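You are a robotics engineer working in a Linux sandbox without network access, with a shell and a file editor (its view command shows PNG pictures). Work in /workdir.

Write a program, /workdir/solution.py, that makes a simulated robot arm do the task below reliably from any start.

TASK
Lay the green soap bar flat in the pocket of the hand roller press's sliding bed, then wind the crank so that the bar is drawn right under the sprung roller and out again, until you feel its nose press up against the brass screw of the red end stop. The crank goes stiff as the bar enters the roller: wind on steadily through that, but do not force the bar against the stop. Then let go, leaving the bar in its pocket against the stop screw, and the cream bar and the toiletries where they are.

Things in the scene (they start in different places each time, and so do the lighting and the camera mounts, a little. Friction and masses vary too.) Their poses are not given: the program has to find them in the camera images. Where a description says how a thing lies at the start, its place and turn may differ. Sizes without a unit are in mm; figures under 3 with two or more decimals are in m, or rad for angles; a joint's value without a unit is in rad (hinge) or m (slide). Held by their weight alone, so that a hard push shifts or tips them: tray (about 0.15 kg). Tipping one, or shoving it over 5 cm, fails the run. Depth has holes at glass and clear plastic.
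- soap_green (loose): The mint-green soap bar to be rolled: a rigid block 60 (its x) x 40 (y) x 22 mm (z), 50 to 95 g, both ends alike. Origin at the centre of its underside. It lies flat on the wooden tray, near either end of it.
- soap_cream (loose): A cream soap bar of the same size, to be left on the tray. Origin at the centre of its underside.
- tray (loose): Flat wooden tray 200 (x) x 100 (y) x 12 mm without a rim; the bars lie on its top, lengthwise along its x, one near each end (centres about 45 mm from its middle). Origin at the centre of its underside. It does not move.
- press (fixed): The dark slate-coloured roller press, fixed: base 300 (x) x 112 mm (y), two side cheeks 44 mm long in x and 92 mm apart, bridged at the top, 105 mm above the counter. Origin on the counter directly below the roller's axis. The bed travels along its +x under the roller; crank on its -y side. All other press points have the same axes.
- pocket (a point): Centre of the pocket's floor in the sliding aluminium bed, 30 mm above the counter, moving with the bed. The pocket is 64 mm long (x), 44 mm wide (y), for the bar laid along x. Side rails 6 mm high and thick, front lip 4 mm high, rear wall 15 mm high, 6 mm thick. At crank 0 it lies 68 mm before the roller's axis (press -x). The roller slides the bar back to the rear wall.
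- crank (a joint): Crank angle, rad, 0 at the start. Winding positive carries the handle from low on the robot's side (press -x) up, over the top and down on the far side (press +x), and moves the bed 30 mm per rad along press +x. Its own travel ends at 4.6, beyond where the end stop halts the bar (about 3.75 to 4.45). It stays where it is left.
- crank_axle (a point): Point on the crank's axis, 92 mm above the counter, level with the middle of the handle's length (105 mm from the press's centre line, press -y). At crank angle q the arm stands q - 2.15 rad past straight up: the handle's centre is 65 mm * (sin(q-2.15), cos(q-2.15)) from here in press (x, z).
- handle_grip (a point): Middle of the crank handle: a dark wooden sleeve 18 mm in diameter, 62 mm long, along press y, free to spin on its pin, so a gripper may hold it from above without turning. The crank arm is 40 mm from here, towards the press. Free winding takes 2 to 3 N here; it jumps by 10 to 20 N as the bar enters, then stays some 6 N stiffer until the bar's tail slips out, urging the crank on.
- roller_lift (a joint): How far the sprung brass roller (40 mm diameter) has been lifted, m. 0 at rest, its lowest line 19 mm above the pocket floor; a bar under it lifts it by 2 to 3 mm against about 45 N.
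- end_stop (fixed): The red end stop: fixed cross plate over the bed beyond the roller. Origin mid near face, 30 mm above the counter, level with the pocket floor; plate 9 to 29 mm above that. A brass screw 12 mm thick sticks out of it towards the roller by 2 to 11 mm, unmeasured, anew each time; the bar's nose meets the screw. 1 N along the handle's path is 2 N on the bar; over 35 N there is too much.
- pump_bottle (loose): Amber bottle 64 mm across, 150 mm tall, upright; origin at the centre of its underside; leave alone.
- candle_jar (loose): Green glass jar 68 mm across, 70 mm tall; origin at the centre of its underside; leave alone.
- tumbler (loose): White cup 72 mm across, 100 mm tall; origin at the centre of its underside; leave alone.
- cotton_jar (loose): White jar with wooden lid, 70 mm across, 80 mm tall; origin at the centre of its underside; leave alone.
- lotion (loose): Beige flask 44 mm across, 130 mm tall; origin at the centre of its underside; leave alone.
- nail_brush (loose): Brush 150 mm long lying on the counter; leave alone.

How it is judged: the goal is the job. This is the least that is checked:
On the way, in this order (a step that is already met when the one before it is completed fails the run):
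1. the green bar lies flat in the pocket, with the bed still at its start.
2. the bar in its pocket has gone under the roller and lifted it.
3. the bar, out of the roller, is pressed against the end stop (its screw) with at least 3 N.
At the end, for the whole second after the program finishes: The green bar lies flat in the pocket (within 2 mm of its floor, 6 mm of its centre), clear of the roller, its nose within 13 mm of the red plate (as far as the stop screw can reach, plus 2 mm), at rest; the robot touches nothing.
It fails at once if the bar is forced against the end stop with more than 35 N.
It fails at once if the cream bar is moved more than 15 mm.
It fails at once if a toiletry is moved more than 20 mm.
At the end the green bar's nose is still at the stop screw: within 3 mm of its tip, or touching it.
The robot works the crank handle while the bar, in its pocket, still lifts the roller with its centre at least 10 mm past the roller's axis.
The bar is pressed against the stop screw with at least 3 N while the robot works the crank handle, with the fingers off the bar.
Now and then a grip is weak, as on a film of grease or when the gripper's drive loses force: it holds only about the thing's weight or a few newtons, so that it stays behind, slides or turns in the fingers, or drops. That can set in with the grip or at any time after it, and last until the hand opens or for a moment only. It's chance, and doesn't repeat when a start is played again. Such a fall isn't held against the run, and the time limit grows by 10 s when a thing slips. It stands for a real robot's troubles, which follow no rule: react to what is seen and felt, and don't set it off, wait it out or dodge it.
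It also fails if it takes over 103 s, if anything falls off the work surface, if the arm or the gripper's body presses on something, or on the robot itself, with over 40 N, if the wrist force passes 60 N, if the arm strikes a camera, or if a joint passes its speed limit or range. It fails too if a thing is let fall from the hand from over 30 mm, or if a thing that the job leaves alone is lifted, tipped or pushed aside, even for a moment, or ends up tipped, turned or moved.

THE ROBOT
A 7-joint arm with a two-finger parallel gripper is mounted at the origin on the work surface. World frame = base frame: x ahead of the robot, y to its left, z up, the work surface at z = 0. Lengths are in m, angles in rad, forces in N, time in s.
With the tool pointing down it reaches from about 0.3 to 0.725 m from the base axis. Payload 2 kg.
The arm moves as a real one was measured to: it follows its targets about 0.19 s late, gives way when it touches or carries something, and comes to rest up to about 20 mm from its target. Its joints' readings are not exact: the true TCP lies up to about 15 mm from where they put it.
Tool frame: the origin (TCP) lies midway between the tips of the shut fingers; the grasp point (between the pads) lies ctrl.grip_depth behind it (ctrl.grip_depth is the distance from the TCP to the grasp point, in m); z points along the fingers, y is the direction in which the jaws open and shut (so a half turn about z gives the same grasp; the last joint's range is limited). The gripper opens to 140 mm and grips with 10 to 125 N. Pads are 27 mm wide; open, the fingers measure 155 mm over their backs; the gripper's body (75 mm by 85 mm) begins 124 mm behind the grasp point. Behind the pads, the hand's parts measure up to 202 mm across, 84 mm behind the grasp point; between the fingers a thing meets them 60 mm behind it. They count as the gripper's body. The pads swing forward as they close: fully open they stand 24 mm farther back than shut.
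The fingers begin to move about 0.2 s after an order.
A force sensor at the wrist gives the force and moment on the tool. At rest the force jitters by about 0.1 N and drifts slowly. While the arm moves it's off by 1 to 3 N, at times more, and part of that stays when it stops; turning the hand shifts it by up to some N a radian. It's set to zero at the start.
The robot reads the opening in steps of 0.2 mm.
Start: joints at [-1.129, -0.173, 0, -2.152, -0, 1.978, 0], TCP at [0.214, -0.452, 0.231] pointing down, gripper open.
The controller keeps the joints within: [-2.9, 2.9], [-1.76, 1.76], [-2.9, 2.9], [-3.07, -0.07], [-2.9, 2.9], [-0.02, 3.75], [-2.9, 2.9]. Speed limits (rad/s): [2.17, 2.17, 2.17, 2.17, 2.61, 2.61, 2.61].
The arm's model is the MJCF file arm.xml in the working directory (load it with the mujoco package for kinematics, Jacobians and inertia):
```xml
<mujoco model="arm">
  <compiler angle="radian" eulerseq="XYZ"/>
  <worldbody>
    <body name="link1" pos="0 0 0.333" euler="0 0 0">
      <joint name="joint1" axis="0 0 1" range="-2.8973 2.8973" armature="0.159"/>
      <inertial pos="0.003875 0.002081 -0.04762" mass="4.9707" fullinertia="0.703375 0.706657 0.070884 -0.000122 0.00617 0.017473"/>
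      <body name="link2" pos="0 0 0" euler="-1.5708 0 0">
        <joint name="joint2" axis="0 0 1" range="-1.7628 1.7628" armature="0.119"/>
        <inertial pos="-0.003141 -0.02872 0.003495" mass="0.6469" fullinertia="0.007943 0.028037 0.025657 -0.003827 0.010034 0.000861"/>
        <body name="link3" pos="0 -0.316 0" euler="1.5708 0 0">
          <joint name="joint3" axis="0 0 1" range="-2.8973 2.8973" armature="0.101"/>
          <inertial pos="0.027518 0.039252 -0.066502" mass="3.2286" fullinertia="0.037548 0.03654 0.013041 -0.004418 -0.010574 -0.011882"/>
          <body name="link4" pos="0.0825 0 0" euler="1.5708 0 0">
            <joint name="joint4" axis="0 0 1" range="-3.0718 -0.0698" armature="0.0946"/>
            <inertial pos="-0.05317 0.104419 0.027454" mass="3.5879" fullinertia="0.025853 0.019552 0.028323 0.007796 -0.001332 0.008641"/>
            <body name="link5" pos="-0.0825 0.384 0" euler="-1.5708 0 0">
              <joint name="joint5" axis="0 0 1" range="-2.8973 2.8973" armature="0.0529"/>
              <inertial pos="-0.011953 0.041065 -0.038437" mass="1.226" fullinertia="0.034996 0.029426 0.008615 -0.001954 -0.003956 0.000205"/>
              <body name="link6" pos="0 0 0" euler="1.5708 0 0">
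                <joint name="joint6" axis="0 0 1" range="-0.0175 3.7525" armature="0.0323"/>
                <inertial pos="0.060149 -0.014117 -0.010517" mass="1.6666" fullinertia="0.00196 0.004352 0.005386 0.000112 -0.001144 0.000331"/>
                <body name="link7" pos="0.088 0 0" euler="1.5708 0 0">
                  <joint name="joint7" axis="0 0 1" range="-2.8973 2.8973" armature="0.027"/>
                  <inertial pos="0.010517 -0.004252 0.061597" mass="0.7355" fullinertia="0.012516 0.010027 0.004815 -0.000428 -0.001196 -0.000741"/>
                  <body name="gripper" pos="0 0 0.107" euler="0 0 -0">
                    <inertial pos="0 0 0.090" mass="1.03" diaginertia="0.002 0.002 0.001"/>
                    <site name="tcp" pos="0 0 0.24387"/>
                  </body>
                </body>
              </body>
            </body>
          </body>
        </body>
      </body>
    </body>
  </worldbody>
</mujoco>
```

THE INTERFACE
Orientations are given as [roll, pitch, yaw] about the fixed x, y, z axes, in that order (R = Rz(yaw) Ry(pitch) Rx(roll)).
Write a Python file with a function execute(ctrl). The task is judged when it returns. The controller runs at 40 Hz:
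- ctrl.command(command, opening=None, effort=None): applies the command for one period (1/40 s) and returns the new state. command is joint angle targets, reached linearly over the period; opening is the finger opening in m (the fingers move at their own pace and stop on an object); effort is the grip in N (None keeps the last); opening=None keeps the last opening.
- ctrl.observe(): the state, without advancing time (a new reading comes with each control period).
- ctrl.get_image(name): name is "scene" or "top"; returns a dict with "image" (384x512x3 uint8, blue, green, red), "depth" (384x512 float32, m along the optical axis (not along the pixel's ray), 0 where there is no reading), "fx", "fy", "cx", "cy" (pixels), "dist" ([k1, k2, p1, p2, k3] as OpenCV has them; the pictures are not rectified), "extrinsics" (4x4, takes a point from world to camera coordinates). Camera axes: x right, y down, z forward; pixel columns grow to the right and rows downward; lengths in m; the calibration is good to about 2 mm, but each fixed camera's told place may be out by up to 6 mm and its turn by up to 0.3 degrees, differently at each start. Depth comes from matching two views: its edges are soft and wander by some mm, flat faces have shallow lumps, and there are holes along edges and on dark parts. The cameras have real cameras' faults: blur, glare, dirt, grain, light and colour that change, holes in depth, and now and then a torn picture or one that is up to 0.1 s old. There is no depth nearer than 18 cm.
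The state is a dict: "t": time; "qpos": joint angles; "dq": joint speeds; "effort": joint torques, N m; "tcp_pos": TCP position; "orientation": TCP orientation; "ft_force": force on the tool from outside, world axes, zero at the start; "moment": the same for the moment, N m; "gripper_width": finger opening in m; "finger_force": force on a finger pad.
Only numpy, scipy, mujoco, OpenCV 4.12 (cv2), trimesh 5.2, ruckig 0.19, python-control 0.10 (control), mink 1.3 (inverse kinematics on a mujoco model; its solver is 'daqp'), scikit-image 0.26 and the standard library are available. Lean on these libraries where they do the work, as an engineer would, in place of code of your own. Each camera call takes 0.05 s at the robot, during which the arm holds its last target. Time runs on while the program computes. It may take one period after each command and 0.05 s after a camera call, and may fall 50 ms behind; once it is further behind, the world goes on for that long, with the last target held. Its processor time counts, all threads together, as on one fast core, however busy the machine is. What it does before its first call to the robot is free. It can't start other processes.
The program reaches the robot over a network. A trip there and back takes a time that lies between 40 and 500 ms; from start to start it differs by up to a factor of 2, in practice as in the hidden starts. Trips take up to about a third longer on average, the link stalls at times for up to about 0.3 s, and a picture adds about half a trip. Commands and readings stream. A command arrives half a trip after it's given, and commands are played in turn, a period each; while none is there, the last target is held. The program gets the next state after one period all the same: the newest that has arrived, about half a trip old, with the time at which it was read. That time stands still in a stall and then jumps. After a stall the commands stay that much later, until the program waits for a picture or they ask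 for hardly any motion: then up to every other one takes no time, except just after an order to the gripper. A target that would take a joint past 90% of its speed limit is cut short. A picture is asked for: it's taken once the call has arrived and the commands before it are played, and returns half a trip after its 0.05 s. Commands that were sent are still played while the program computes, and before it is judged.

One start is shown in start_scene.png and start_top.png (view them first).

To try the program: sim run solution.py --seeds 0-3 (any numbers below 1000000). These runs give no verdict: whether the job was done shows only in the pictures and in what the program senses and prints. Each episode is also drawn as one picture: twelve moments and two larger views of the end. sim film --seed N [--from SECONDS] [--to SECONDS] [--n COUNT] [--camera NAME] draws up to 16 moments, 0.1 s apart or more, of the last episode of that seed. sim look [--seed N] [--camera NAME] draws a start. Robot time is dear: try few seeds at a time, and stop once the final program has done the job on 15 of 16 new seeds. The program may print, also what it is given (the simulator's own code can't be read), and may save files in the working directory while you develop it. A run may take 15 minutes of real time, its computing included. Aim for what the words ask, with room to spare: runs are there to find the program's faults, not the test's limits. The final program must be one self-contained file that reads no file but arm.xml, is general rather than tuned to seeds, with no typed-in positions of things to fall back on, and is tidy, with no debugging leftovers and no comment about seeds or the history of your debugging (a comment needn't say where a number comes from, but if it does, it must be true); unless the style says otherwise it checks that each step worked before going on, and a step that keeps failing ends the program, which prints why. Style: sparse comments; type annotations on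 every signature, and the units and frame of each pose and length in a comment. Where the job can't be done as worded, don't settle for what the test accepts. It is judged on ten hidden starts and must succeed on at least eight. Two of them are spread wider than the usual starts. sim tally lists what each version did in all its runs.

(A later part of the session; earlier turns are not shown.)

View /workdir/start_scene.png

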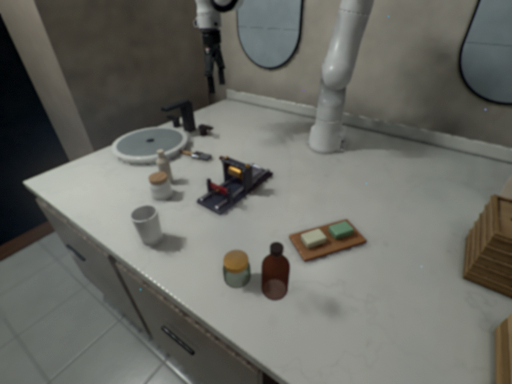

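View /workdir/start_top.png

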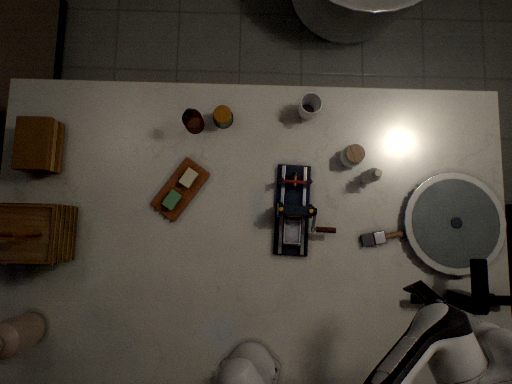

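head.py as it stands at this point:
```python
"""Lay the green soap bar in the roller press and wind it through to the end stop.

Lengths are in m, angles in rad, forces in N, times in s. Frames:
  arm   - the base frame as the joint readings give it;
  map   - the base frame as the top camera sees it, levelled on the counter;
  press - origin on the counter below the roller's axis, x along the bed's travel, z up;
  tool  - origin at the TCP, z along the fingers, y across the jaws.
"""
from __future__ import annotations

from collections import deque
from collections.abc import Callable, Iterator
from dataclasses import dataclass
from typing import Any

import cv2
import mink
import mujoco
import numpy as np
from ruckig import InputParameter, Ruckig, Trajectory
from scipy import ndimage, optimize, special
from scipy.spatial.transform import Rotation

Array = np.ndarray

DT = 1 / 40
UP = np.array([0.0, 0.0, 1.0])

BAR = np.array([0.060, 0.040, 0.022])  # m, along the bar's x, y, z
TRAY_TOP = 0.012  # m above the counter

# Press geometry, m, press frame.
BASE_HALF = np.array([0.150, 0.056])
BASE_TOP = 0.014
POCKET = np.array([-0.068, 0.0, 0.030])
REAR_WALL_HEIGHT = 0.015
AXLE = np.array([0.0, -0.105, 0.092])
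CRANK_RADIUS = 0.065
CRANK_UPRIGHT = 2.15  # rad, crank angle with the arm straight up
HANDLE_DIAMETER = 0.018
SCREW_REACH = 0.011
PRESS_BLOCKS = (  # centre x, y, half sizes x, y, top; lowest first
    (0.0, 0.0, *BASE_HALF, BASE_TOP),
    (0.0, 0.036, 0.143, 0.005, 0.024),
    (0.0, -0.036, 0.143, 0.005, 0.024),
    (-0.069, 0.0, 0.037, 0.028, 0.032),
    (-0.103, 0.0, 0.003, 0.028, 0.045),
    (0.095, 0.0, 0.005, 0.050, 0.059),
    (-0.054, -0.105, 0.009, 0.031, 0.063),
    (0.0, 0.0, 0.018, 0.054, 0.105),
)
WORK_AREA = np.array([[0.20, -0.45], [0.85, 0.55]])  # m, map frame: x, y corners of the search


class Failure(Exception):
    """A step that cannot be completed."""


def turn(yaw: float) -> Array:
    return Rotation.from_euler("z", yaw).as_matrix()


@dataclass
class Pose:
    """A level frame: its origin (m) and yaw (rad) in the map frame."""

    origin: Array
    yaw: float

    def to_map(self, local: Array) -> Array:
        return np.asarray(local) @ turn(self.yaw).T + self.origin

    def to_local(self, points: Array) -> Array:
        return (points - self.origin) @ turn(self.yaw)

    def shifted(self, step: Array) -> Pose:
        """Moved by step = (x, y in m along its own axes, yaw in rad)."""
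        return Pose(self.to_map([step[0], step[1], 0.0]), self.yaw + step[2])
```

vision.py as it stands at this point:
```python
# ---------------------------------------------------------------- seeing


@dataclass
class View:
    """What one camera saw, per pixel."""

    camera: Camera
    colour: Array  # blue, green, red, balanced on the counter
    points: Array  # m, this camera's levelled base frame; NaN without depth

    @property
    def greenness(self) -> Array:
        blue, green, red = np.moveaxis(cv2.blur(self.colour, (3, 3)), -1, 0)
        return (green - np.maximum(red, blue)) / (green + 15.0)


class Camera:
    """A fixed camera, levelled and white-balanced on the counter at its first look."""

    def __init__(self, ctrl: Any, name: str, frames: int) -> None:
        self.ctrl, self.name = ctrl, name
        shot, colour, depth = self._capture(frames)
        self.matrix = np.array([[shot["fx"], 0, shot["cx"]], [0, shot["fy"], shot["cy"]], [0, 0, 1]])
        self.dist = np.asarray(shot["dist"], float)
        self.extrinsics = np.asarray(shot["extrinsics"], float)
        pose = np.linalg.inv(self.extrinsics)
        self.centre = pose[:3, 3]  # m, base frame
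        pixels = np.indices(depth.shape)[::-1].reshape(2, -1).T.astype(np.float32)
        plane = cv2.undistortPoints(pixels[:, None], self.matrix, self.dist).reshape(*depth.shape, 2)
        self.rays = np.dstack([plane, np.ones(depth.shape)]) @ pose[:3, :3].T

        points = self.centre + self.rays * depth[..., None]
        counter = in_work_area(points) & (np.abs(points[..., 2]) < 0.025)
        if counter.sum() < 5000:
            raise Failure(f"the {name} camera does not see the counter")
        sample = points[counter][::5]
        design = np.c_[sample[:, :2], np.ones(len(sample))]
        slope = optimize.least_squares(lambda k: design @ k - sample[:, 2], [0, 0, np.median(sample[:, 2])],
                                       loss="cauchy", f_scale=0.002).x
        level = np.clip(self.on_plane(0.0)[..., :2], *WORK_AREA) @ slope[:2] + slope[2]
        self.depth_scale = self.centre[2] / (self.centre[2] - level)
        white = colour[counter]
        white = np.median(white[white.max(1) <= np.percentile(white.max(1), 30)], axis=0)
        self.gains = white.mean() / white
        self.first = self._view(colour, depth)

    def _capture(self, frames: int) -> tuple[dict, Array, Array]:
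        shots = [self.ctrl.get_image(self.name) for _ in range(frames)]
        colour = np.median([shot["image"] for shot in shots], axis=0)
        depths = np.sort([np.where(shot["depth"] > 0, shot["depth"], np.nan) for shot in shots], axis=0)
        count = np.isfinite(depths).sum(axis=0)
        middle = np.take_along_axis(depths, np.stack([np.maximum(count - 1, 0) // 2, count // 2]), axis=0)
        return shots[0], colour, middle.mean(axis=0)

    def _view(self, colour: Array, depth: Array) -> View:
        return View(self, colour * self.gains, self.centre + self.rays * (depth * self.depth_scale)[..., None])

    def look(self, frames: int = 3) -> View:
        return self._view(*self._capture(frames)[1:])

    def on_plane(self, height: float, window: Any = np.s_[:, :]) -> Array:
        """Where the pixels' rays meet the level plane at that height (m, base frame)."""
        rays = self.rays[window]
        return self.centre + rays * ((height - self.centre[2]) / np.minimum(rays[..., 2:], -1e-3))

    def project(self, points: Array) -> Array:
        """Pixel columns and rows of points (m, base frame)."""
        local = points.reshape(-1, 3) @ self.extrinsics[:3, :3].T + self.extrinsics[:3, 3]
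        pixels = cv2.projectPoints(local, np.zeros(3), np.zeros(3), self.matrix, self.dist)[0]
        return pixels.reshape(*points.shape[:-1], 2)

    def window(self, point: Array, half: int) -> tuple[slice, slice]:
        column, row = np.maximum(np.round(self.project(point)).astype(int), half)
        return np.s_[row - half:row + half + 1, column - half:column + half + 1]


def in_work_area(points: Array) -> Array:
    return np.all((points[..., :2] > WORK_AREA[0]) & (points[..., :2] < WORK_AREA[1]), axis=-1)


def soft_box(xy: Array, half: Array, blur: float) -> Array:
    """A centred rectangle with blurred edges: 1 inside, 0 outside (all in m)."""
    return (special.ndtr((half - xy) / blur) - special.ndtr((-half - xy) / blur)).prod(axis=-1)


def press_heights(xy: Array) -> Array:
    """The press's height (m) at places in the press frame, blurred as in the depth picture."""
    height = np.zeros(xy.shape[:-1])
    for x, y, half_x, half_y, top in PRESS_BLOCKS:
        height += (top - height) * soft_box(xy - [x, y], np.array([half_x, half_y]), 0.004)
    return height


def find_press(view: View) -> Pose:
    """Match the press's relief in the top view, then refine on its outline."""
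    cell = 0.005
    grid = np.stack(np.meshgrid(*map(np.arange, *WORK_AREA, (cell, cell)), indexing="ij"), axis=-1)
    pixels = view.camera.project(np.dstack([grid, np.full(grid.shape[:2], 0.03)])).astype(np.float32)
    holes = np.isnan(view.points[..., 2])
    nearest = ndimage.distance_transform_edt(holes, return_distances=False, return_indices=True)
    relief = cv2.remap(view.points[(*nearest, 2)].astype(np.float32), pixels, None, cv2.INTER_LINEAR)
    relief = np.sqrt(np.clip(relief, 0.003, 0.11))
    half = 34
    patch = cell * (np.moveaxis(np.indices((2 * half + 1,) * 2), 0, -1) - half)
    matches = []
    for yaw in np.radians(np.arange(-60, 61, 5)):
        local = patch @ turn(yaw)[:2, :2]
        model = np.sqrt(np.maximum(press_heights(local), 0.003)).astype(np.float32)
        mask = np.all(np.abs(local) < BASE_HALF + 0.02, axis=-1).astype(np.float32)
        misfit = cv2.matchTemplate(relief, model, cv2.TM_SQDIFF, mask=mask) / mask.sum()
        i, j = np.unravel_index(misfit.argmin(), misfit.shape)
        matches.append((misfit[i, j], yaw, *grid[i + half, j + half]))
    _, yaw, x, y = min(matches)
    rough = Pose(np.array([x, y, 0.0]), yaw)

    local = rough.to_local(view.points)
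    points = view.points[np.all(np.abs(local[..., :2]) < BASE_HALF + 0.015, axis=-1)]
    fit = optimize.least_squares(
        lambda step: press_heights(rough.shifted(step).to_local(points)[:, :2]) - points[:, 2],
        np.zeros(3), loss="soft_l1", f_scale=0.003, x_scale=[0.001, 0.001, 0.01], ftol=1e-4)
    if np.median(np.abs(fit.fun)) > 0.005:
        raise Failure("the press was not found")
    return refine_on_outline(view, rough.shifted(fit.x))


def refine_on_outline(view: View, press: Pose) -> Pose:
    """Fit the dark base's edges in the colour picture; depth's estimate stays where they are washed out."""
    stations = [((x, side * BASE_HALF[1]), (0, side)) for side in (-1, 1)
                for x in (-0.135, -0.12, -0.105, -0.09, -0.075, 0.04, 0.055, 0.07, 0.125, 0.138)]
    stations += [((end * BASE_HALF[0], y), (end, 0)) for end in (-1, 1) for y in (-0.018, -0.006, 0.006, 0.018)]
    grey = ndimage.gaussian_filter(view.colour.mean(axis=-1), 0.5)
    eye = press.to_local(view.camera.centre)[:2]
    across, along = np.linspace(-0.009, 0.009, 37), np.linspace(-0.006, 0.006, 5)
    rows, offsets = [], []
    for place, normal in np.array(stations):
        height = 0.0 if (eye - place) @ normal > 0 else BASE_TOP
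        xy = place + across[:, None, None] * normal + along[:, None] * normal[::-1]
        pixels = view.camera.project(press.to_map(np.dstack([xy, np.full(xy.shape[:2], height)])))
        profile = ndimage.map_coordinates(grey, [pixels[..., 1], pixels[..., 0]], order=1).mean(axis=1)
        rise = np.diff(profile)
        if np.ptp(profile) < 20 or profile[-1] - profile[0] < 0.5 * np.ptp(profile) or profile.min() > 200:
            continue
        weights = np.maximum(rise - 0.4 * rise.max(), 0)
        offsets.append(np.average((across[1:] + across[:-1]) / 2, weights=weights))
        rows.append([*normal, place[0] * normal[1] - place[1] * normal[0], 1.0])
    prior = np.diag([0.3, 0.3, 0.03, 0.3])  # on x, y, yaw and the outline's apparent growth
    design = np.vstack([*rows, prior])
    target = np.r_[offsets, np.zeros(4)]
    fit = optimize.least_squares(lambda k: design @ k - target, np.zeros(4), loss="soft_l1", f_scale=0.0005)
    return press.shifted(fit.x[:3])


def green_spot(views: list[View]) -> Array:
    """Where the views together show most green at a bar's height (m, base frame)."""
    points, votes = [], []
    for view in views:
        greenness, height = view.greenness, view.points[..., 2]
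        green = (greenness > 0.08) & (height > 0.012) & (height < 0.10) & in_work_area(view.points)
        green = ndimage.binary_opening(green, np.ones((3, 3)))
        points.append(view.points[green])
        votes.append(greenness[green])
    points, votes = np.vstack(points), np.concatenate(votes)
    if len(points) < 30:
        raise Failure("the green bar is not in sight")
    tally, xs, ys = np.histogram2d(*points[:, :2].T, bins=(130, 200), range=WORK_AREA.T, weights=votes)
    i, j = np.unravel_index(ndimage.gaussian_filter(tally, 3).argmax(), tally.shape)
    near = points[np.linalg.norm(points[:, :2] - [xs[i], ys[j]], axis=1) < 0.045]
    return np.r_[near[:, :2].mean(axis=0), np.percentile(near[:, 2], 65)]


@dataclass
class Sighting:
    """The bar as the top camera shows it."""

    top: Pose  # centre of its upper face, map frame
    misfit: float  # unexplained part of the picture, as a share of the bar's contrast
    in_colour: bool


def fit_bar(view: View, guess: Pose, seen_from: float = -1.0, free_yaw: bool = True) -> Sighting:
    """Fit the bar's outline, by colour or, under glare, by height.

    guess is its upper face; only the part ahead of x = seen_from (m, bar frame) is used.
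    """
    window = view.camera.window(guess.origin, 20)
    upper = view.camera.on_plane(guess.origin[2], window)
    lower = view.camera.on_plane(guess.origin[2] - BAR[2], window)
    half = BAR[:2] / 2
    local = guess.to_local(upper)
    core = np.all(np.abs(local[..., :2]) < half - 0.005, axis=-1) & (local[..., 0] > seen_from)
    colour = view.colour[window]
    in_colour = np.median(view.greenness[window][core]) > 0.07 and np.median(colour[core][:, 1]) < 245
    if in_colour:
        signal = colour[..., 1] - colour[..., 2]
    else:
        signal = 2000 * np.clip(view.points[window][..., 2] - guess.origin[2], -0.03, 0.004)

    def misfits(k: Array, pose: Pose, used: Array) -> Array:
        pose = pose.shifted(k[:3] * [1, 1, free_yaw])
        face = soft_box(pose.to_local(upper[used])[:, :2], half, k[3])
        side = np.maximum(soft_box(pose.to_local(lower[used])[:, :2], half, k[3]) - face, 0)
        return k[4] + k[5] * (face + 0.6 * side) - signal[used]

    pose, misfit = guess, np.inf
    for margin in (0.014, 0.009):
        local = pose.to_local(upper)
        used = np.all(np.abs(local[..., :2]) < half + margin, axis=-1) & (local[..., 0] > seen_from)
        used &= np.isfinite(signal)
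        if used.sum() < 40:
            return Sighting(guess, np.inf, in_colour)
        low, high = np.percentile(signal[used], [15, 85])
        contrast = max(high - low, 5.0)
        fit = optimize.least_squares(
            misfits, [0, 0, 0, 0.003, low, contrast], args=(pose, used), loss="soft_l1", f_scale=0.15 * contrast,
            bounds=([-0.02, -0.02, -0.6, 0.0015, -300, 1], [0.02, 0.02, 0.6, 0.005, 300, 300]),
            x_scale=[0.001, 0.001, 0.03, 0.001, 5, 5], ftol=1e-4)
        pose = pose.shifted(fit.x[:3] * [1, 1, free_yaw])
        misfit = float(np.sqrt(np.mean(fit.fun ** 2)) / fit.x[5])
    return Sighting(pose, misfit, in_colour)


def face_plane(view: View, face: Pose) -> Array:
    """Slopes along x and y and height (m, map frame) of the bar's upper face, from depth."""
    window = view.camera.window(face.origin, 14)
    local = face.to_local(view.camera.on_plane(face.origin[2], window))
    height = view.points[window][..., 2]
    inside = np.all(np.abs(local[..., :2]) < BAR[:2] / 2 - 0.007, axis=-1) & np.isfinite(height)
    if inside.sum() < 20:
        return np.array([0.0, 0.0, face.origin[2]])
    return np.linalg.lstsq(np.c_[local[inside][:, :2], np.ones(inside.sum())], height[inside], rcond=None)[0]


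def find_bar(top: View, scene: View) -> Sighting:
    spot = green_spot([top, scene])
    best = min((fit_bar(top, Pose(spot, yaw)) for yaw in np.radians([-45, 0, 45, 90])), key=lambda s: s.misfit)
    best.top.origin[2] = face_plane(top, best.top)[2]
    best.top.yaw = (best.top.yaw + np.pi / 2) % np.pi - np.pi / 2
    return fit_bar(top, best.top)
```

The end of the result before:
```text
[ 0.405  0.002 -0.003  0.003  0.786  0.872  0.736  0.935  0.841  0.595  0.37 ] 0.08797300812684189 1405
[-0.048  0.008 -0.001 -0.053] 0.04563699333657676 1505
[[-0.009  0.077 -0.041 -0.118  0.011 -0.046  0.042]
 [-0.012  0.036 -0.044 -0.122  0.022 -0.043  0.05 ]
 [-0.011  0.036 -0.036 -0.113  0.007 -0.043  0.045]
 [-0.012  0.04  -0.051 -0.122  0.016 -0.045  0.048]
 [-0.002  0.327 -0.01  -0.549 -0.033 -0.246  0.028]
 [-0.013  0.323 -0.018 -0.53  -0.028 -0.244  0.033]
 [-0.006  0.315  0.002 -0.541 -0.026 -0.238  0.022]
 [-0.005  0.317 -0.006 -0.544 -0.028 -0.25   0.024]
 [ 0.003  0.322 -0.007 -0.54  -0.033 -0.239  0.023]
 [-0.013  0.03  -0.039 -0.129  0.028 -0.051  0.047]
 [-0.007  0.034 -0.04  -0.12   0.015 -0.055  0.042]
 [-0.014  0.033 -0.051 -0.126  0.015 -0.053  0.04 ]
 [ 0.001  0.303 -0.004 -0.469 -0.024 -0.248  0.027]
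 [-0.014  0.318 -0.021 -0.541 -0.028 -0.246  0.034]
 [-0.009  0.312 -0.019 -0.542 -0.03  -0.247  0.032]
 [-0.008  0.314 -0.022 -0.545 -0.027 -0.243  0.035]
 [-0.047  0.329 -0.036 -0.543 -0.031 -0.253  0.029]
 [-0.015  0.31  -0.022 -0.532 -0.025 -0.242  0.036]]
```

```bash
cd /workdir; python - <<'E'
h=open('head.py').read()
a=h.index('# Press geometry');b=h.index('WORK_AREA =')
h=h[:a]+'''# Press geometry, m, press frame.
BASE_CENTRE = np.array([0.005, 0.0])
BASE_HALF = np.array([0.150, 0.056])
POCKET = np.array([-0.068, 0.0, 0.030])
BED_HALF_LENGTH = 0.042
GUIDE_Y, GUIDE_HALF_WIDTH, GUIDE_TOP = 0.036, 0.006, 0.024
KNOB = np.array([0.0, 0.0463, 0.110])
STOP_TOP, STOP_HALF_THICKNESS, SCREW_REACH = 0.059, 0.004, 0.011
AXLE = np.array([0.0, -0.105, 0.092])
CRANK_RADIUS = 0.065
CRANK_UPRIGHT = 2.15  # rad, crank angle with the arm straight up
BED_PER_RAD = 0.030
HANDLE_DIAMETER = 0.018
PRESS_BLOCKS = (  # centre x, y, half sizes x, y, top; lowest first
    (*BASE_CENTRE, *BASE_HALF, 0.014),
    (0.005, GUIDE_Y, 0.146, GUIDE_HALF_WIDTH, GUIDE_TOP),
    (0.005, -GUIDE_Y, 0.146, GUIDE_HALF_WIDTH, GUIDE_TOP),
    (POCKET[0], 0.0, BED_HALF_LENGTH, 0.028, 0.032),
    (-0.103, 0.0, 0.003, 0.028, 0.045),
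    (0.093, 0.0, 0.006, 0.050, STOP_TOP),
    (-0.054, -0.105, 0.009, 0.031, 0.063),
    (0.0, 0.0, 0.018, 0.054, 0.105),
)
'''+h[b:]
h=h.replace("TRAY_TOP = 0.012  # m above the counter\n","")
open('head.py','w').write(h)
v=open('vision.py').read()
v=v.replace("return (green - np.maximum(red, blue)) / (green + 15.0)","return np.minimum(green - red, 2 * (green - blue)) / (green + 15.0)")
v=v.replace("np.all(np.abs(local) < BASE_HALF + 0.02","np.all(np.abs(local - BASE_CENTRE) < BASE_HALF + 0.015")
v=v.replace("np.all(np.abs(local[..., :2]) < BASE_HALF + 0.015","np.all(np.abs(local[..., :2] - BASE_CENTRE) < BASE_HALF + 0.015")
v=v.replace("then refine on its outline","then refine it in colour")
v=v.replace("return refine_on_outline(view, rough.shifted(fit.x))","return refine_press(view, refine_press(view, rough.shifted(fit.x)))")
a=v.index('def refine_on_outline');b=v.index('def green_spot')
v=v[:a]+'''def sample(camera: Camera, image: Array, points: Array) -> Array:
    """The image's values where it shows these points (m, map frame)."""
    pixels = camera.project(points)
    return ndimage.map_coordinates(image, [pixels[..., 1], pixels[..., 0]], order=1)


def refine_press(view: View, press: Pose) -> Pose:
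    """Fit the edges of the bright guides and bed, and the brass knobs; washed-out ones are left out."""
    edges = [((x, y + side * GUIDE_HALF_WIDTH, GUIDE_TOP), (0, -side, 0))
             for x in (-0.132, -0.120, 0.040, 0.055, 0.070, 0.125, 0.140)
             for y in (-GUIDE_Y, GUIDE_Y) for side in (-1, 1)]
    edges += [(POCKET + [end * BED_HALF_LENGTH, y, 0], (-end, 0, 0))
              for end in (-1, 1) for y in (-0.018, -0.006, 0.006, 0.018)]
    grey = view.colour.mean(axis=-1)
    steps = np.linspace(-0.006, 0.006, 25)
    rows, offsets = [], []

    def note(place: Array, normal: Array, offset: float, swells: float, weight: float) -> None:
        rows.append(weight * np.array([*normal[:2], np.cross(place, normal)[2], swells]))
        offsets.append(weight * offset)

    for place, normal in np.array(edges):
        strip = place + steps[:, None, None] * normal + steps[::4, None] * np.cross(UP, normal)
        profile = sample(view.camera, grey, press.to_map(strip)).mean(axis=1)
        rise = np.diff(profile)
        if profile[-1] - profile[0] > max(20, 0.5 * np.ptp(profile)):
            offset = np.average((steps[1:] + steps[:-1]) / 2, weights=np.maximum(rise - 0.4 * rise.max(), 0))
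            note(place, normal, offset, 1.0, 1.0)
    patch = 2 * np.stack(np.meshgrid(steps, steps, [0.0]), axis=-1).reshape(-1, 3)
    for place in (KNOB, KNOB * [1, -1, 1]):
        brass = sample(view.camera, view.colour[..., 2] - view.colour[..., 0], press.to_map(place + patch))
        brass -= np.median(brass)
        if brass.max() > 25:
            centre = np.average(patch, axis=0, weights=np.maximum(brass - 0.3 * brass.max(), 0))
            for normal in np.eye(3)[:2]:
                note(place, normal, centre @ normal, 0.0, 1.5)
    prior = np.diag([0.3, 0.3, 0.03, 0.3])  # on x, y, yaw and the bright parts' swelling
    design, target = np.vstack([*rows, prior]), np.r_[offsets, np.zeros(4)]
    fit = optimize.least_squares(lambda k: design @ k - target, np.zeros(4), loss="soft_l1", f_scale=0.0006)
    return press.shifted(fit.x[:3])


def find_stop(view: View, press: Pose) -> float:
    """The red plate's near face (m, press x): by colour or, under glare, by height."""
    xs, ys = np.arange(0.070, 0.120, 0.0005), np.r_[-0.032:-0.014:0.002, 0.016:0.034:0.002]
    places = press.to_map(np.stack(np.meshgrid(xs, ys, [STOP_TOP]), axis=-1)[:, :, 0])
    profile = sample(view.camera, view.colour[..., 2] - view.colour[..., 1], places).mean(axis=0)
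    if np.ptp(profile) < 20:
        profile = sample(view.camera, np.nan_to_num(view.points[..., 2], nan=0.03), places).mean(axis=0)
    weights = np.maximum(profile - (profile.max() + np.median(profile)) / 2, 1e-9)
    return float(np.average(xs, weights=weights)) - STOP_HALF_THICKNESS


def find_crank_angle(view: View, press: Pose) -> float:
    """The crank angle (rad) at which the handle explains most of the top view's depth."""
    local = press.to_local(view.points) - AXLE
    local = local[(np.abs(local[..., 1]) < 0.025) & (np.abs(local[..., 0]) < 0.09) & (local[..., 2] > -0.07)]
    angles = np.arange(0.0, 4.6, 0.02)
    crowns = CRANK_RADIUS * np.array([spoke(angle) for angle in angles]) + 0.004 * UP
    misses = (local[None] - crowns[:, None])[..., ::2] / [0.006, 0.008]
    support = np.exp(-0.5 * (misses ** 2).sum(axis=-1)).sum(axis=1)
    if support.max() < 8:
        raise Failure("the crank handle is not in sight")
    return float(angles[support.argmax()])


def spoke(angle: float) -> Array:
    """Unit vector from the axle to the handle at a crank angle (rad), press frame."""
    return np.array([np.sin(angle - CRANK_UPRIGHT), 0.0, np.cos(angle - CRANK_UPRIGHT)])


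'''+v[b:]
v=v.replace("signal = colour[..., 1] - colour[..., 2]","signal = np.maximum(colour[..., 1] - colour[..., 2], -12)")
v+='''def bar_centre_in(view: View, face: Pose) -> Array:
    """Centre of the bar's upper face (m) in this camera's own frame, starting from its map pose."""
    greenness = view.greenness
    green = (greenness > 0.08) & (np.linalg.norm(view.points - face.origin, axis=-1) < 0.06)
    if green.sum() < 40:
        return face.origin
    green &= greenness > 0.5 * np.median(greenness[green])
    points = view.camera.on_plane(face.origin[2])[green]
    # The silhouette's middle is the middle of the block, half its thickness below the face.
    sight = points.mean(axis=0) - view.camera.centre
    return points.mean(axis=0) + sight * [1, 1, 0] * (BAR[2] / 2) / -sight[2]


def pad_offset(view: View, tcp: Array, rotation: Array, opening: float, floor: float) -> Array | None:
    """Where the camera sees the fingers (m), less where the joints put them; floor (m) masks all below."""
    points = view.points[view.points[..., 2] > floor]
    local = (points - tcp) @ rotation
    local = local[(np.abs(local[:, 0]) < 0.04) & (np.abs(local[:, 1]) < opening / 2 + 0.035)
                  & (np.abs(local[:, 2] + 0.015) < 0.04)]
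    pads = [local[side * local[:, 1] > 0] for side in (-1, 1)]
    if min(map(len, pads)) < 25:
        return None
    middles = np.array([np.median(pad, axis=0) for pad in pads])
    if abs(middles[1, 1] - middles[0, 1] - opening - 0.008) > 0.012:
        return None
    facing = (view.camera.centre - tcp) @ rotation
    seen = middles.mean(axis=0) - 0.004 * facing / np.linalg.norm(facing[:2])  # only the near faces show
    seen[2] = np.mean([np.percentile(pad[:, 2], 97) for pad in pads]) + pad_setback(opening)
    return rotation @ seen


'''
open('vision.py','w').write(v)
E
cat > motion.py <<'E'
# ---------------------------------------------------------------- moving

# The arm's servo, identified from its joint torques.
JOINT_STIFFNESS = np.diag([40.0, 30.0, 50.0, 25.0, 35.0, 25.0, 10.0])  # N m/rad
FLANGE_STIFFNESS = np.diag([400.0] * 3 + [15.0] * 3)  # N/m, N m/rad
JOINT_FRICTION = np.array([0.79, 0.87, 0.74, 0.93, 0.84, 0.59, 0.37])  # N m
UNCARRIED_WEIGHT = 4.4  # N that the servo leaves to its springs
UNCARRIED_AT = 0.125  # m from the flange along tool z

ELBOW_LIMIT = -3.0  # rad, joint 4, short of its range's end
FORCE_LIMIT = 42.0  # N at the wrist
PAD_HALF_WIDTH = 0.0135  # m, tool x


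def pad_setback(opening: float) -> float:
    """How far (m) the fingertips stand behind the TCP at an opening (m); they swing on 0.1 m links."""
    return 0.1 * (1 - np.sqrt(1 - (5 * opening - 0.05) ** 2))


def hand_down(yaw: float, lean: float = 0.0) -> Array:
    """Tool rotation, fingers down with tool x at yaw (rad) and the wrist leaning back by lean (rad)."""
    return Rotation.from_euler("ZYX", [yaw, -lean, np.pi]).as_matrix()


def progress(duration_at_speed: float, ramp: float) -> Iterator[float]:
    """Jerk-limited shares of a move from 0 to 1, one per period; ramp (s) is the time to reach speed."""
    speed = 1 / max(duration_at_speed, 0.1)
    plan, path = InputParameter(1), Trajectory(1)
    plan.current_position, plan.target_position = [0.0], [1.0]
    plan.max_velocity, plan.max_acceleration = [speed], [1.5 * speed / ramp]
    plan.max_jerk = [6 * speed / ramp ** 2]
    Ruckig(1).calculate(plan, path)
    for time in np.arange(DT, path.duration + DT, DT):
        yield path.at_time(min(time, path.duration))[0][0]


class Arm:
    """Follows a reference through the soft servo, offsetting its sag and friction. Arm frame throughout."""

    def __init__(self, ctrl: Any) -> None:
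        self.ctrl = ctrl
        self.model = mujoco.MjModel.from_xml_path("arm.xml")
        self.model.jnt_range[:] += [0.05, -0.05]
        self.config = mink.Configuration(self.model)
        self.pose_task = mink.FrameTask("tcp", "site", position_cost=1.0, orientation_cost=0.3)
        self.elbow_task = mink.PostureTask(self.model, cost=[0, 0, 0.05, 0, 0, 0, 0])
        self.elbow_task.set_target(np.zeros(7))
        self.limits = [mink.ConfigurationLimit(self.model)]
        self.state = ctrl.observe()
        self.joints = np.array(self.state["qpos"])  # rad, the reference
        self.friction_sign = np.zeros(7)
        self.trim = np.zeros(7)  # N m
        self.forces = deque([np.zeros(3)], maxlen=12)

    def kinematics(self, joints: Array) -> tuple[Array, Array]:
        """TCP position (m) and rotation."""
        self.config.update(joints)
        tcp = self.config.data.site("tcp")
        return tcp.xpos.copy(), tcp.xmat.reshape(3, 3).copy()

    @property
    def reference(self) -> tuple[Array, Array]:
        return self.kinematics(self.joints)

    @property
    def measured(self) -> tuple[Array, Array]:
        return self.kinematics(self.state["qpos"])

    @property
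    def opening(self) -> float:
        return self.state["gripper_width"]

    def force(self, periods: int = 4) -> Array:
        return np.mean(list(self.forces)[-periods:], axis=0)

    def solve(self, position: Array, rotation: Array, iterations: int = 40) -> Array:
        self.config.update(self.joints)
        self.pose_task.set_target(mink.SE3.from_rotation_and_translation(mink.SO3.from_matrix(rotation), position))
        for _ in range(iterations):
            step = mink.solve_ik(self.config, [self.pose_task, self.elbow_task], 1.0, "daqp", 1e-5, limits=self.limits)
            size = np.abs(step).max()
            self.config.integrate_inplace(step, min(1.0, 0.3 / max(size, 1e-9)))
            if size < 1e-4:
                break
        return self.config.q

    def reaches(self, position: Array, rotation: Array) -> bool:
        joints = self.solve(position, rotation)
        return joints[3] > ELBOW_LIMIT and np.linalg.norm(self.kinematics(joints)[0] - position) < 0.001

    def _jacobian(self, point: Array) -> Array:
        jacobian = np.zeros((6, 7))
        mujoco.mj_jac(self.model, self.config.data, jacobian[:3], jacobian[3:], point, self.model.body("gripper").id)
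        return jacobian

    def step(self, joints: Array, push: Array | None = None, trim: bool = False, **grip: float) -> None:
        """One period at these reference joints; push (N) is an added force at the TCP."""
        moving = np.clip((joints - self.joints) / DT / 0.008, -1, 1)
        error = joints - self.state["qpos"]
        sign = moving + (1 - np.abs(moving)) * np.clip(error / 0.0008, -1, 1)
        self.friction_sign += np.clip(sign - self.friction_sign, -0.4, 0.4)
        self.joints = joints

        tcp, rotation = self.reference
        flange = self.config.data.body("gripper").xpos
        jacobian = self._jacobian(flange)
        stiffness = JOINT_STIFFNESS + jacobian.T @ FLANGE_STIFFNESS @ jacobian
        if trim:
            self.trim = np.clip(self.trim + 1.2 * DT * stiffness @ error, -0.5, 0.5)
        torque = 0.9 * JOINT_FRICTION * self.friction_sign + self.trim
        torque += UNCARRIED_WEIGHT * self._jacobian(flange + UNCARRIED_AT * rotation[:, 2])[2]
        if push is not None:
            torque += push @ self._jacobian(tcp)[:3]
        target = np.clip(joints + np.linalg.solve(stiffness, torque), *self.model.jnt_range.T)
        self.state = self.ctrl.command(target, **grip)
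        self.forces.append(np.array(self.state["ft_force"]))
        if np.linalg.norm(self.force()) > FORCE_LIMIT:
            raise Failure("the wrist force is too high")

    def track(self, position: Array, rotation: Array, push: Array | None = None) -> None:
        self.step(self.solve(position, rotation, iterations=2), push)

    def hold(self, seconds: float, **grip: float) -> None:
        for _ in range(round(seconds / DT)):
            self.step(self.joints, **grip)

    def settle(self, tolerance: float = 0.002, timeout: float = 1.5) -> None:
        """Wait until the hand, clear of things, is at rest within tolerance (m) of the reference."""
        for period in range(round(timeout / DT)):
            still = np.abs(self.state["dq"]).max() < 0.012
            if still and period > 8 and np.linalg.norm(self.measured[0] - self.reference[0]) < tolerance:
                return
            self.step(self.joints, trim=still and period > 14)

    def swing(self, position: Array, rotation: Array) -> None:
        """Move in joint space."""
        start, goal = self.joints, self.solve(position, rotation)
        spans = np.abs(goal - start) / [0.9, 0.8, 0.9, 0.9, 1.2, 1.2, 1.5]
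        for share in progress(spans.max(), 0.6):
            self.step(start + share * (goal - start))

    def line(self, position: Array, rotation: Array | None = None, speed: float = 0.15,
             until: Callable[[], bool] | None = None) -> bool:
        """Move straight at speed (m/s); True if until() cut the move short."""
        start, facing = self.reference
        twist = Rotation.from_matrix((facing if rotation is None else rotation) @ facing.T).as_rotvec()
        duration = max(np.linalg.norm(position - start) / speed, np.linalg.norm(twist) / 0.9)
        for share in progress(duration, 0.2 + 1.5 * speed):
            self.track(start + share * (position - start), Rotation.from_rotvec(share * twist).as_matrix() @ facing)
            if until and until():
                return True
        return False

    def rise(self, height: float, speed: float = 0.15) -> None:
        """Straight up until the TCP is at least at height (m)."""
        position = self.reference[0]
        if position[2] < height:
            self.line(np.r_[position[:2], height], speed=speed)

    def touch_down(self, lowest: float, speed: float = 0.014) -> bool:
        """Descend until something is felt, at most to TCP height lowest (m), and rest on it lightly."""
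        unloaded = self.force(12)[2]
        position, _ = self.reference

        def felt() -> bool:
            return self.force()[2] - unloaded > 2.5

        if not self.line(np.r_[position[:2], lowest], speed=speed, until=felt):
            self.hold(0.4)
            return felt()
        self.line(np.r_[position[:2], self.measured[0][2] - 0.004], speed=0.03)
        return True

    def set_grip(self, opening: float, effort: float) -> float:
        """Work the fingers until they rest; returns the opening (m)."""
        self.hold(0.6, opening=opening, effort=effort)
        for _ in range(12):
            before, read_at = self.opening, self.state["t"]
            self.hold(0.15)
            if abs(self.opening - before) < 0.0005 and self.state["t"] - read_at > 0.1:
                break
        return self.opening


E
cat > task.py <<'E'
# ---------------------------------------------------------------- the job

BAR_OPENING, HANDLE_OPENING = 0.076, 0.060  # m
BAR_GRIP, HANDLE_GRIP = 50.0, 80.0  # N
GRASP_BEHIND = 0.004  # m, TCP behind the bar's centre, which leaves its nose in sight
TIP_CLEARANCE = 0.009  # m, fingertips above the bar's underside, to clear the pocket's rails
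VIEW_HEIGHT = 0.024  # m, bar's underside above the pocket floor while it is lined up
TRAVEL_HEIGHT = 0.20  # m, TCP above the counter
ATTEMPTS = 4

WIND_RATE, FEEL_RATE = 0.6, 0.17  # rad/s
FEEL_FROM = 3.0  # rad, crank angle a little before the bar's tail leaves the roller
MAX_LEAD = 0.55  # rad that the reference may run ahead of the handle
STOP_FORCE = 4.0  # N at the handle above free winding


class Retry(Failure):
    """A step that went wrong but may be tried again."""


class Job:
    def __init__(self, ctrl: Any) -> None:
        self.arm = Arm(ctrl)
        self.grip_depth = ctrl.grip_depth
        self.top, self.scene = Camera(ctrl, "top", 3), Camera(ctrl, "scene", 2)
        self.press = find_press(self.top.first)
        self.stop_face = find_stop(self.top.first, self.press)  # m, press x
        self.offset = np.zeros(3)  # m, arm frame less map frame, as last measured
        self.free_winding = 2.5  # N at the handle

    def say(self, text: str) -> None:
        print(f"{self.arm.state['t']:5.1f} s  {text}")

    def at_press(self, local: Array) -> Array:
        """A press point (m) in the arm frame."""
        return self.press.to_map(local) + self.offset

    def stand_back(self) -> None:
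        """Take the hand up and towards the base, out of the cameras' way."""
        arm = self.arm
        arm.rise(TRAVEL_HEIGHT - 0.04, speed=0.25)
        position, rotation = arm.reference
        bearing = np.arctan2(position[1], position[0])
        arm.swing(turn(bearing) @ [0.30, 0.0, 0.26], hand_down(np.arctan2(rotation[1, 0], rotation[0, 0])))
        arm.hold(0.2)

    # ------------------------------------------------------------ loading the bar

    def choose_lean(self, bar: Pose) -> float:
        """The most the hand can lean back (rad) at both the bar and the pocket, to show the bar from above."""
        places = [(bar.origin + 0.03 * UP, bar.yaw), (self.press.to_map(POCKET + [-0.012, 0, 0.04]), self.press.yaw)]
        for lean in np.arange(0.40, 0.0, -0.04):
            if all(self.arm.reaches(position, hand_down(yaw, lean)) for position, yaw in places):
                return float(lean)
        raise Failure("the bar or the pocket is out of reach")

    def pick(self, bar: Pose, scene: View, lean: float) -> Array:
        """Grip the bar, whose upper face is at bar; returns the centre of its underside (m, tool frame)."""
        arm = self.arm
        rotation = hand_down(bar.yaw, lean)
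        underside = bar.origin - BAR[2] * UP
        on_press = np.all(np.abs(self.press.to_local(bar.origin)[:2] - BASE_CENTRE) < BASE_HALF + 0.02)
        tip_drop = PAD_HALF_WIDTH * np.sin(lean)  # m, the pads' rear corners below the TCP
        open_drop = tip_drop - pad_setback(BAR_OPENING) * np.cos(lean)
        above = bar.to_map([-GRASP_BEHIND, 0.0, 0.0]) * [1, 1, 0]

        arm.hold(DT, opening=BAR_OPENING, effort=BAR_GRIP)
        arm.swing(above + self.offset + (TRAVEL_HEIGHT - 0.03) * UP, rotation)
        arm.line(above + self.offset + (bar.origin[2] + 0.05) * UP, speed=0.2)
        arm.settle(0.004)
        if not on_press:
            seen = pad_offset(self.scene.look(2), *arm.measured, arm.opening, bar.origin[2] + 0.015)
            if seen is None:
                raise Retry("the fingers were not seen above the bar")
            self.offset = bar_centre_in(scene, bar) - bar.origin - seen
            self.say(f"arm less map {np.round(1000 * self.offset, 1)} mm")
            arm.line(above + self.offset + (bar.origin[2] + 0.02) * UP, speed=0.12)

        level = underside[2] + self.offset[2]  # m, arm frame
        above += self.offset * [1, 1, 0]
        arm.line(above + (level + open_drop + (0.022 if on_press else 0.012)) * UP, speed=0.05)
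        arm.hold(0.3)
        if not on_press:
            if not arm.touch_down(level + open_drop - 0.022):
                raise Retry("no surface was felt beside the bar")
            felt = arm.measured[0][2] - open_drop
            self.say(f"surface felt {1000 * (felt - level):+.1f} mm from where it was seen")
            if felt - level > 0.013:
                raise Retry("a finger landed on something")
            self.offset[2] += felt - level
            level = felt
        arm.line(above + (level + TIP_CLEARANCE + tip_drop) * UP, speed=0.04)
        arm.settle(0.0015, timeout=1.0)
        width = arm.set_grip(0.0, BAR_GRIP)
        if abs(width - BAR[1]) > 0.004:
            raise Retry(f"the fingers closed to {1000 * width:.0f} mm, not on the bar's width")
        tcp, rotation = arm.measured
        held = (np.r_[(underside + self.offset)[:2], level] - tcp) @ rotation
        return held * [1, 0, 1]

    def check_held(self) -> None:
        if abs(self.arm.opening - BAR[1]) > 0.004:
            raise Retry("the bar slipped out of the fingers")

    def carry(self, bar: Pose, held: Array, rotation: Array) -> None:
        """Bring the bar above the pocket, low where the way is free so that a slip does no harm."""
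        arm = self.arm
        goal = POCKET + [-0.002, 0.0, VIEW_HEIGHT]
        x, y, _ = self.press.to_local(bar.origin)
        if x < -0.055 and y > -0.03:
            height, way = goal[2] + 0.003, []
        elif y > 0.11:
            height, way = goal[2] + 0.003, [[goal[0] - 0.008, 0.11]]
        else:
            height, way = 0.135, [goal[:2]]
        reach = rotation @ held
        arm.rise(height + self.offset[2] - reach[2], speed=0.08)
        for point in way:
            self.check_held()
            arm.line(self.at_press([*point, height]) - reach, rotation, speed=0.18)
        self.check_held()
        arm.line(self.at_press(goal) - reach, rotation, speed=0.15)

    def line_up(self, held: Array, rotation: Array) -> None:
        """Steer the held bar over the pocket by the top camera."""
        arm = self.arm
        for _ in range(4):
            arm.settle(0.001)
            self.check_held()
            view = self.top.look(3)
            tcp, facing = arm.measured
            yaw = np.arctan2(facing[1, 1], facing[0, 1]) + np.pi / 2
            expected = Pose(tcp + facing @ held - self.offset + BAR[2] * UP, yaw)
            sighting = fit_bar(view, expected, seen_from=0.010, free_yaw=False)
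            miss = (self.press.to_local(sighting.top.origin) - POCKET)[:2]
            self.say(f"bar {np.round(1000 * miss, 1)} mm from the pocket, misfit {sighting.misfit:.2f} {sighting.in_colour}")
            if sighting.misfit > 0.35:
                return
            self.offset[:2] += (expected.origin - sighting.top.origin)[:2]
            arm.line(self.at_press(POCKET + [-0.0003, 0.0, VIEW_HEIGHT - 0.004]) - rotation @ held, speed=0.05)
            if np.abs(miss).max() < 0.0015:
                return

    def lower(self, held: Array, rotation: Array) -> None:
        arm = self.arm
        seated = self.at_press(POCKET + [-0.0003, 0.0, 0.0]) - rotation @ held
        arm.line(seated + 0.012 * UP, speed=0.03)
        arm.settle(0.0008, timeout=1.0)
        arm.touch_down(seated[2] - 0.012, speed=0.011)
        arm.hold(0.2)
        self.say(f"bar set down {np.round(1000 * (arm.measured[0] - seated) @ turn(self.press.yaw), 1)} mm")

    def let_go(self, opening: float) -> None:
        arm = self.arm
        arm.line(*arm.measured, speed=0.04)
        arm.set_grip(opening, 30.0)

    def lies_in_pocket(self, view: View, seen_from: float = -1.0) -> bool:
        sighting = fit_bar(view, Pose(self.press.to_map(POCKET + BAR[2] * UP), self.press.yaw), seen_from)
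        miss = (self.press.to_local(sighting.top.origin) - POCKET)[:2]
        plane = face_plane(view, sighting.top)
        self.say(f"bar lies {np.round(1000 * miss, 1)} yaw {sighting.top.yaw - self.press.yaw:.3f} plane {plane.round(4)} {sighting.misfit:.2f}")
        return (sighting.misfit < 0.3 and np.abs(miss).max() < 0.0035 and abs(sighting.top.yaw - self.press.yaw) < 0.1
                and abs(plane[2] - POCKET[2] - BAR[2]) < 0.004)

    def load(self) -> None:
        arm = self.arm
        top, scene = self.top.first, self.scene.first
        for _ in range(ATTEMPTS):
            try:
                bar = find_bar(top, scene).top
                lean = self.choose_lean(bar)
                self.say(f"bar at {self.press.to_local(bar.origin).round(3)} {bar.yaw:.2f} lean {lean:.2f} press {self.press}")
                rotation = hand_down(self.press.yaw, lean)
                held = self.pick(bar, scene, lean)
                self.carry(bar, held, rotation)
                self.line_up(held, rotation)
                self.lower(held, rotation)
                self.let_go(HANDLE_OPENING)
            except Retry as trouble:
                self.say(str(trouble))
                self.let_go(BAR_OPENING)
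            self.stand_back()
            top = self.top.look()
            if self.lies_in_pocket(top):
                return
            scene = self.scene.look(2)
        raise Failure("the bar could not be laid in the pocket")

    # ------------------------------------------------------------ winding

    def grip_handle(self, angle: float) -> None:
        arm = self.arm
        rotation = hand_down(self.press.yaw - np.pi / 2)
        grasp = self.at_press(AXLE + CRANK_RADIUS * spoke(angle)) - self.grip_depth * UP
        arm.hold(DT, opening=HANDLE_OPENING)
        arm.swing(np.r_[grasp[:2], max(grasp[2] + 0.06, TRAVEL_HEIGHT - 0.04)], rotation)
        arm.line(grasp + 0.04 * UP, speed=0.2)
        arm.hold(0.2)
        unloaded = arm.force(8)[2]
        if arm.line(grasp, speed=0.06, until=lambda: arm.force()[2] - unloaded > 6):
            raise Retry("a finger landed on the handle")
        arm.settle(0.003)
        arm.hold(0.2)
        self.unloaded = arm.force(8)
        width = arm.set_grip(0.0, HANDLE_GRIP)
        if abs(width - HANDLE_DIAMETER) > 0.004:
            raise Retry(f"the fingers closed to {1000 * width:.0f} mm, not on the handle")

    def wind(self, angle: float) -> None:
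        """Turn the held crank from angle (rad) until the stop is felt."""
        arm = self.arm
        axes = turn(self.press.yaw)
        rotation = arm.reference[1]
        last_stop = (self.stop_face - BAR[0] / 2 + 0.002 - POCKET[0]) / BED_PER_RAD

        def grasp_point() -> Array:
            tcp, facing = arm.measured
            return (tcp - self.grip_depth * facing[:, 2]) @ axes

        axle = grasp_point() - CRANK_RADIUS * spoke(angle)  # m, arm frame turned to the press's axes
        aim, push, rate = angle, 0.0, 0.0
        eased = False
        while True:
            arm_vector = grasp_point() - axle
            turned = np.arctan2(arm_vector @ spoke(angle + np.pi / 2), arm_vector @ spoke(angle))
            angle += turned
            axle += 2 * max(turned, 0) * (arm_vector @ spoke(angle) - CRANK_RADIUS) * spoke(angle)
            tangent = axes @ spoke(angle + np.pi / 2)
            load = (self.unloaded - arm.force()) @ tangent
            self.dbg = (angle, aim, push, load, *axle)

            if abs(arm.opening - HANDLE_DIAMETER) > 0.005:
                raise Retry("the handle slipped out of the fingers")
            if angle > last_stop + 0.25:
                raise Retry("the handle slid in the fingers")
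            if angle > FEEL_FROM:
                eased |= angle > 3.75 or (angle > 3.25 and load < self.free_winding + 1.5)
                if load > (self.free_winding + STOP_FORCE if eased else 13.0):
                    break

            stiff = aim - angle > MAX_LEAD
            push = max(push + DT * (15.0 if stiff and angle < FEEL_FROM else -15.0), 0.0)
            if push > 22:
                raise Retry("the crank is jammed")
            wanted = 0.05 if stiff else WIND_RATE if angle < FEEL_FROM - 0.2 else FEEL_RATE
            rate += np.clip(wanted - rate, -3 * DT, 1.5 * DT)
            aim += rate * DT
            arm.track(axes @ (axle + CRANK_RADIUS * spoke(aim)) + self.grip_depth * rotation[:, 2], rotation, push * tangent)
        arm.hold(0.6)
        self.say(f"stop felt at {angle:.2f} rad, with {(self.unloaded - arm.force(8)) @ tangent:.1f} N on the handle")

    def nose_gap(self, view: View) -> float:
        """From the bar's nose to the red plate (m); infinite if the bar is not there."""
        guess = self.press.to_map([self.stop_face - 0.007 - BAR[0] / 2, 0.0, POCKET[2] + BAR[2]])
        sighting = fit_bar(view, Pose(guess, self.press.yaw), seen_from=0.0, free_yaw=False)
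        if sighting.misfit > 0.4:
            return np.inf
        return self.stop_face - self.press.to_local(sighting.top.origin)[0] - BAR[0] / 2

    def roll(self) -> None:
        angle = 0.0
        for _ in range(ATTEMPTS):
            try:
                self.grip_handle(angle)
                self.wind(angle)
                felt = True
            except Retry as trouble:
                self.say(str(trouble))
                felt = False
            self.let_go(HANDLE_OPENING)
            self.stand_back()
            view = self.top.look()
            gap = self.nose_gap(view)
            angle = find_crank_angle(view, self.press)
            self.say(f"nose {1000 * gap:.1f} mm from the red plate at {1000 * self.stop_face:.1f}, crank {angle:.2f}")
            if felt and gap < SCREW_REACH + 0.003:
                return
        raise Failure("the bar could not be wound to the stop")


def execute(ctrl: Any) -> None:
    try:
        job = Job(ctrl)
        job.load()
        job.roll()
        job.say("done")
    except Failure as failure:
        print(f"gave up: {failure}")
E
cat > dev_tail.py <<'E'

import pickle as _pk, time as _tm
_execute=execute
_J=[]
_i0=Job.__init__
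def _init(self,ctrl):
    _J.append(self); _i0(self,ctrl)
Job.__init__=_init
class _Rec:
    def __init__(s,c): s.c=c;s.grip_depth=c.grip_depth;s.log=[];s.ims=[]
    def observe(s): return s.c.observe()
    def command(s,q,**k):
        st=s.c.command(q,**k); s.log.append((np.array(q),_J[0].arm.joints.copy(),st,getattr(_J[0],'dbg',None))); return st
    def get_image(s,n):
        im=s.c.get_image(n); s.ims.append((n,s.c.observe(),im)); return im
def execute(ctrl):
    r=_Rec(ctrl)
    try:_execute(r)
    finally:
        f=f'data/run_{_tm.time():.2f}.pkl';print(f)
        _pk.dump(dict(log=r.log,ims=r.ims),open(f,'wb'))
E
cat > build.sh <<'E'
cat head.py vision.py motion.py task.py > solution.py; cat solution.py dev_tail.py > dev.py
E
sh build.sh; cat > t3.py <<'E'
import pickle,glob,time
from solution import *
np.set_printoptions(precision=4,suppress=True,linewidth=160)
class C:
    grip_depth=.0188
    def __init__(s,o):s.o=o;s.i=0
    def get_image(s,n):s.i+=1;return s.o[n][s.i%len(s.o[n])]
    def observe(s):return dict(qpos=np.array([-1.129, -0.173, 0, -2.152, -0, 1.978, 0]),t=0)
for f in sorted(glob.glob('data/cap*')):
    j=Job(C(pickle.load(open(f,'rb'))));b=find_bar(j.top.first,j.scene.first);t=time.time();l=j.choose_lean(b.top)
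    print(j.press,j.stop_face,find_crank_angle(j.top.first,j.press),b,bar_centre_in(j.scene.first,b.top)-b.top.origin,l,time.time()-t, j.arm.solve(b.top.origin,hand_down(b.top.yaw,l)))
E
OMP_NUM_THREADS=1 python t3.py
```

```text
Pose(origin=array([0.4996, 0.0246, 0.    ]), yaw=np.float64(-0.19694939657343802)) 0.09247928286628523 0.0 Sighting(top=Pose(origin=array([0.4797, 0.4044, 0.0333]), yaw=np.float64(0.6551947215990007)), misfit=0.12347229426116728, in_colour=np.True_) [-0.0212 -0.0029 -0.    ] 0.36000000000000004 0.05776262283325195 [ 0.6969  0.2423 -0.     -2.3674 -0.0855  2.9687  0.1232]
Pose(origin=array([ 0.6189, -0.0498,  0.    ]), yaw=np.float64(0.1811321229602305)) 0.08599896226112623 0.04 Sighting(top=Pose(origin=array([0.4843, 0.2169, 0.0335]), yaw=np.float64(-0.03395397736860334)), misfit=0.11086488905358108, in_colour=np.True_) [ 0.0088 -0.0093  0.    ] 0.4 0.034155845642089844 [ 0.4026  0.0404  0.     -2.6032 -0.9029  2.9303  1.2978]
Pose(origin=array([ 0.4746, -0.0845,  0.    ]), yaw=np.float64(-0.18568402512360652)) 0.0865046509753612 0.0 Sighting(top=Pose(origin=array([0.4504, 0.3189, 0.033 ]), yaw=np.float64(-0.1755744499642156)), misfit=0.07031629410272802, in_colour=np.True_) [-0.0003 -0.0039  0.    ] 0.2800000000000001 0.04976773262023926 [ 0.6812  0.1346 -0.     -2.4118 -0.4927  2.6843  1.286 ]
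Pose(origin=array([0.5783, 0.0076, 0.    ]), yaw=np.float64(-0.09721285939457856)) 0.08531674301640071 0.0 Sighting(top=Pose(origin=array([0.4859, 0.2738, 0.0339]), yaw=np.float64(-0.22665263280844916)), misfit=0.10964220395073132, in_colour=np.True_) [-0.0123 -0.001  -0.    ] 0.4 0.035785675048828125 [ 0.5853  0.126   0.     -2.4502 -0.8133  2.7421  1.5433]
Pose(origin=array([0.6065, 0.0509, 0.    ]), yaw=np.float64(-0.061192013273092254)) 0.08977150236023633 0.0 Sighting(top=Pose(origin=array([0.4264, 0.2438, 0.0326]), yaw=np.float64(-0.14382799328545728)), misfit=0.13002293222017536, in_colour=np.True_) [ 0.0022  0.01   -0.    ] 0.4 0.036158084869384766 [ 0.5637 -0.0346  0.     -2.6698 -0.9321  2.8209  1.5741]
```

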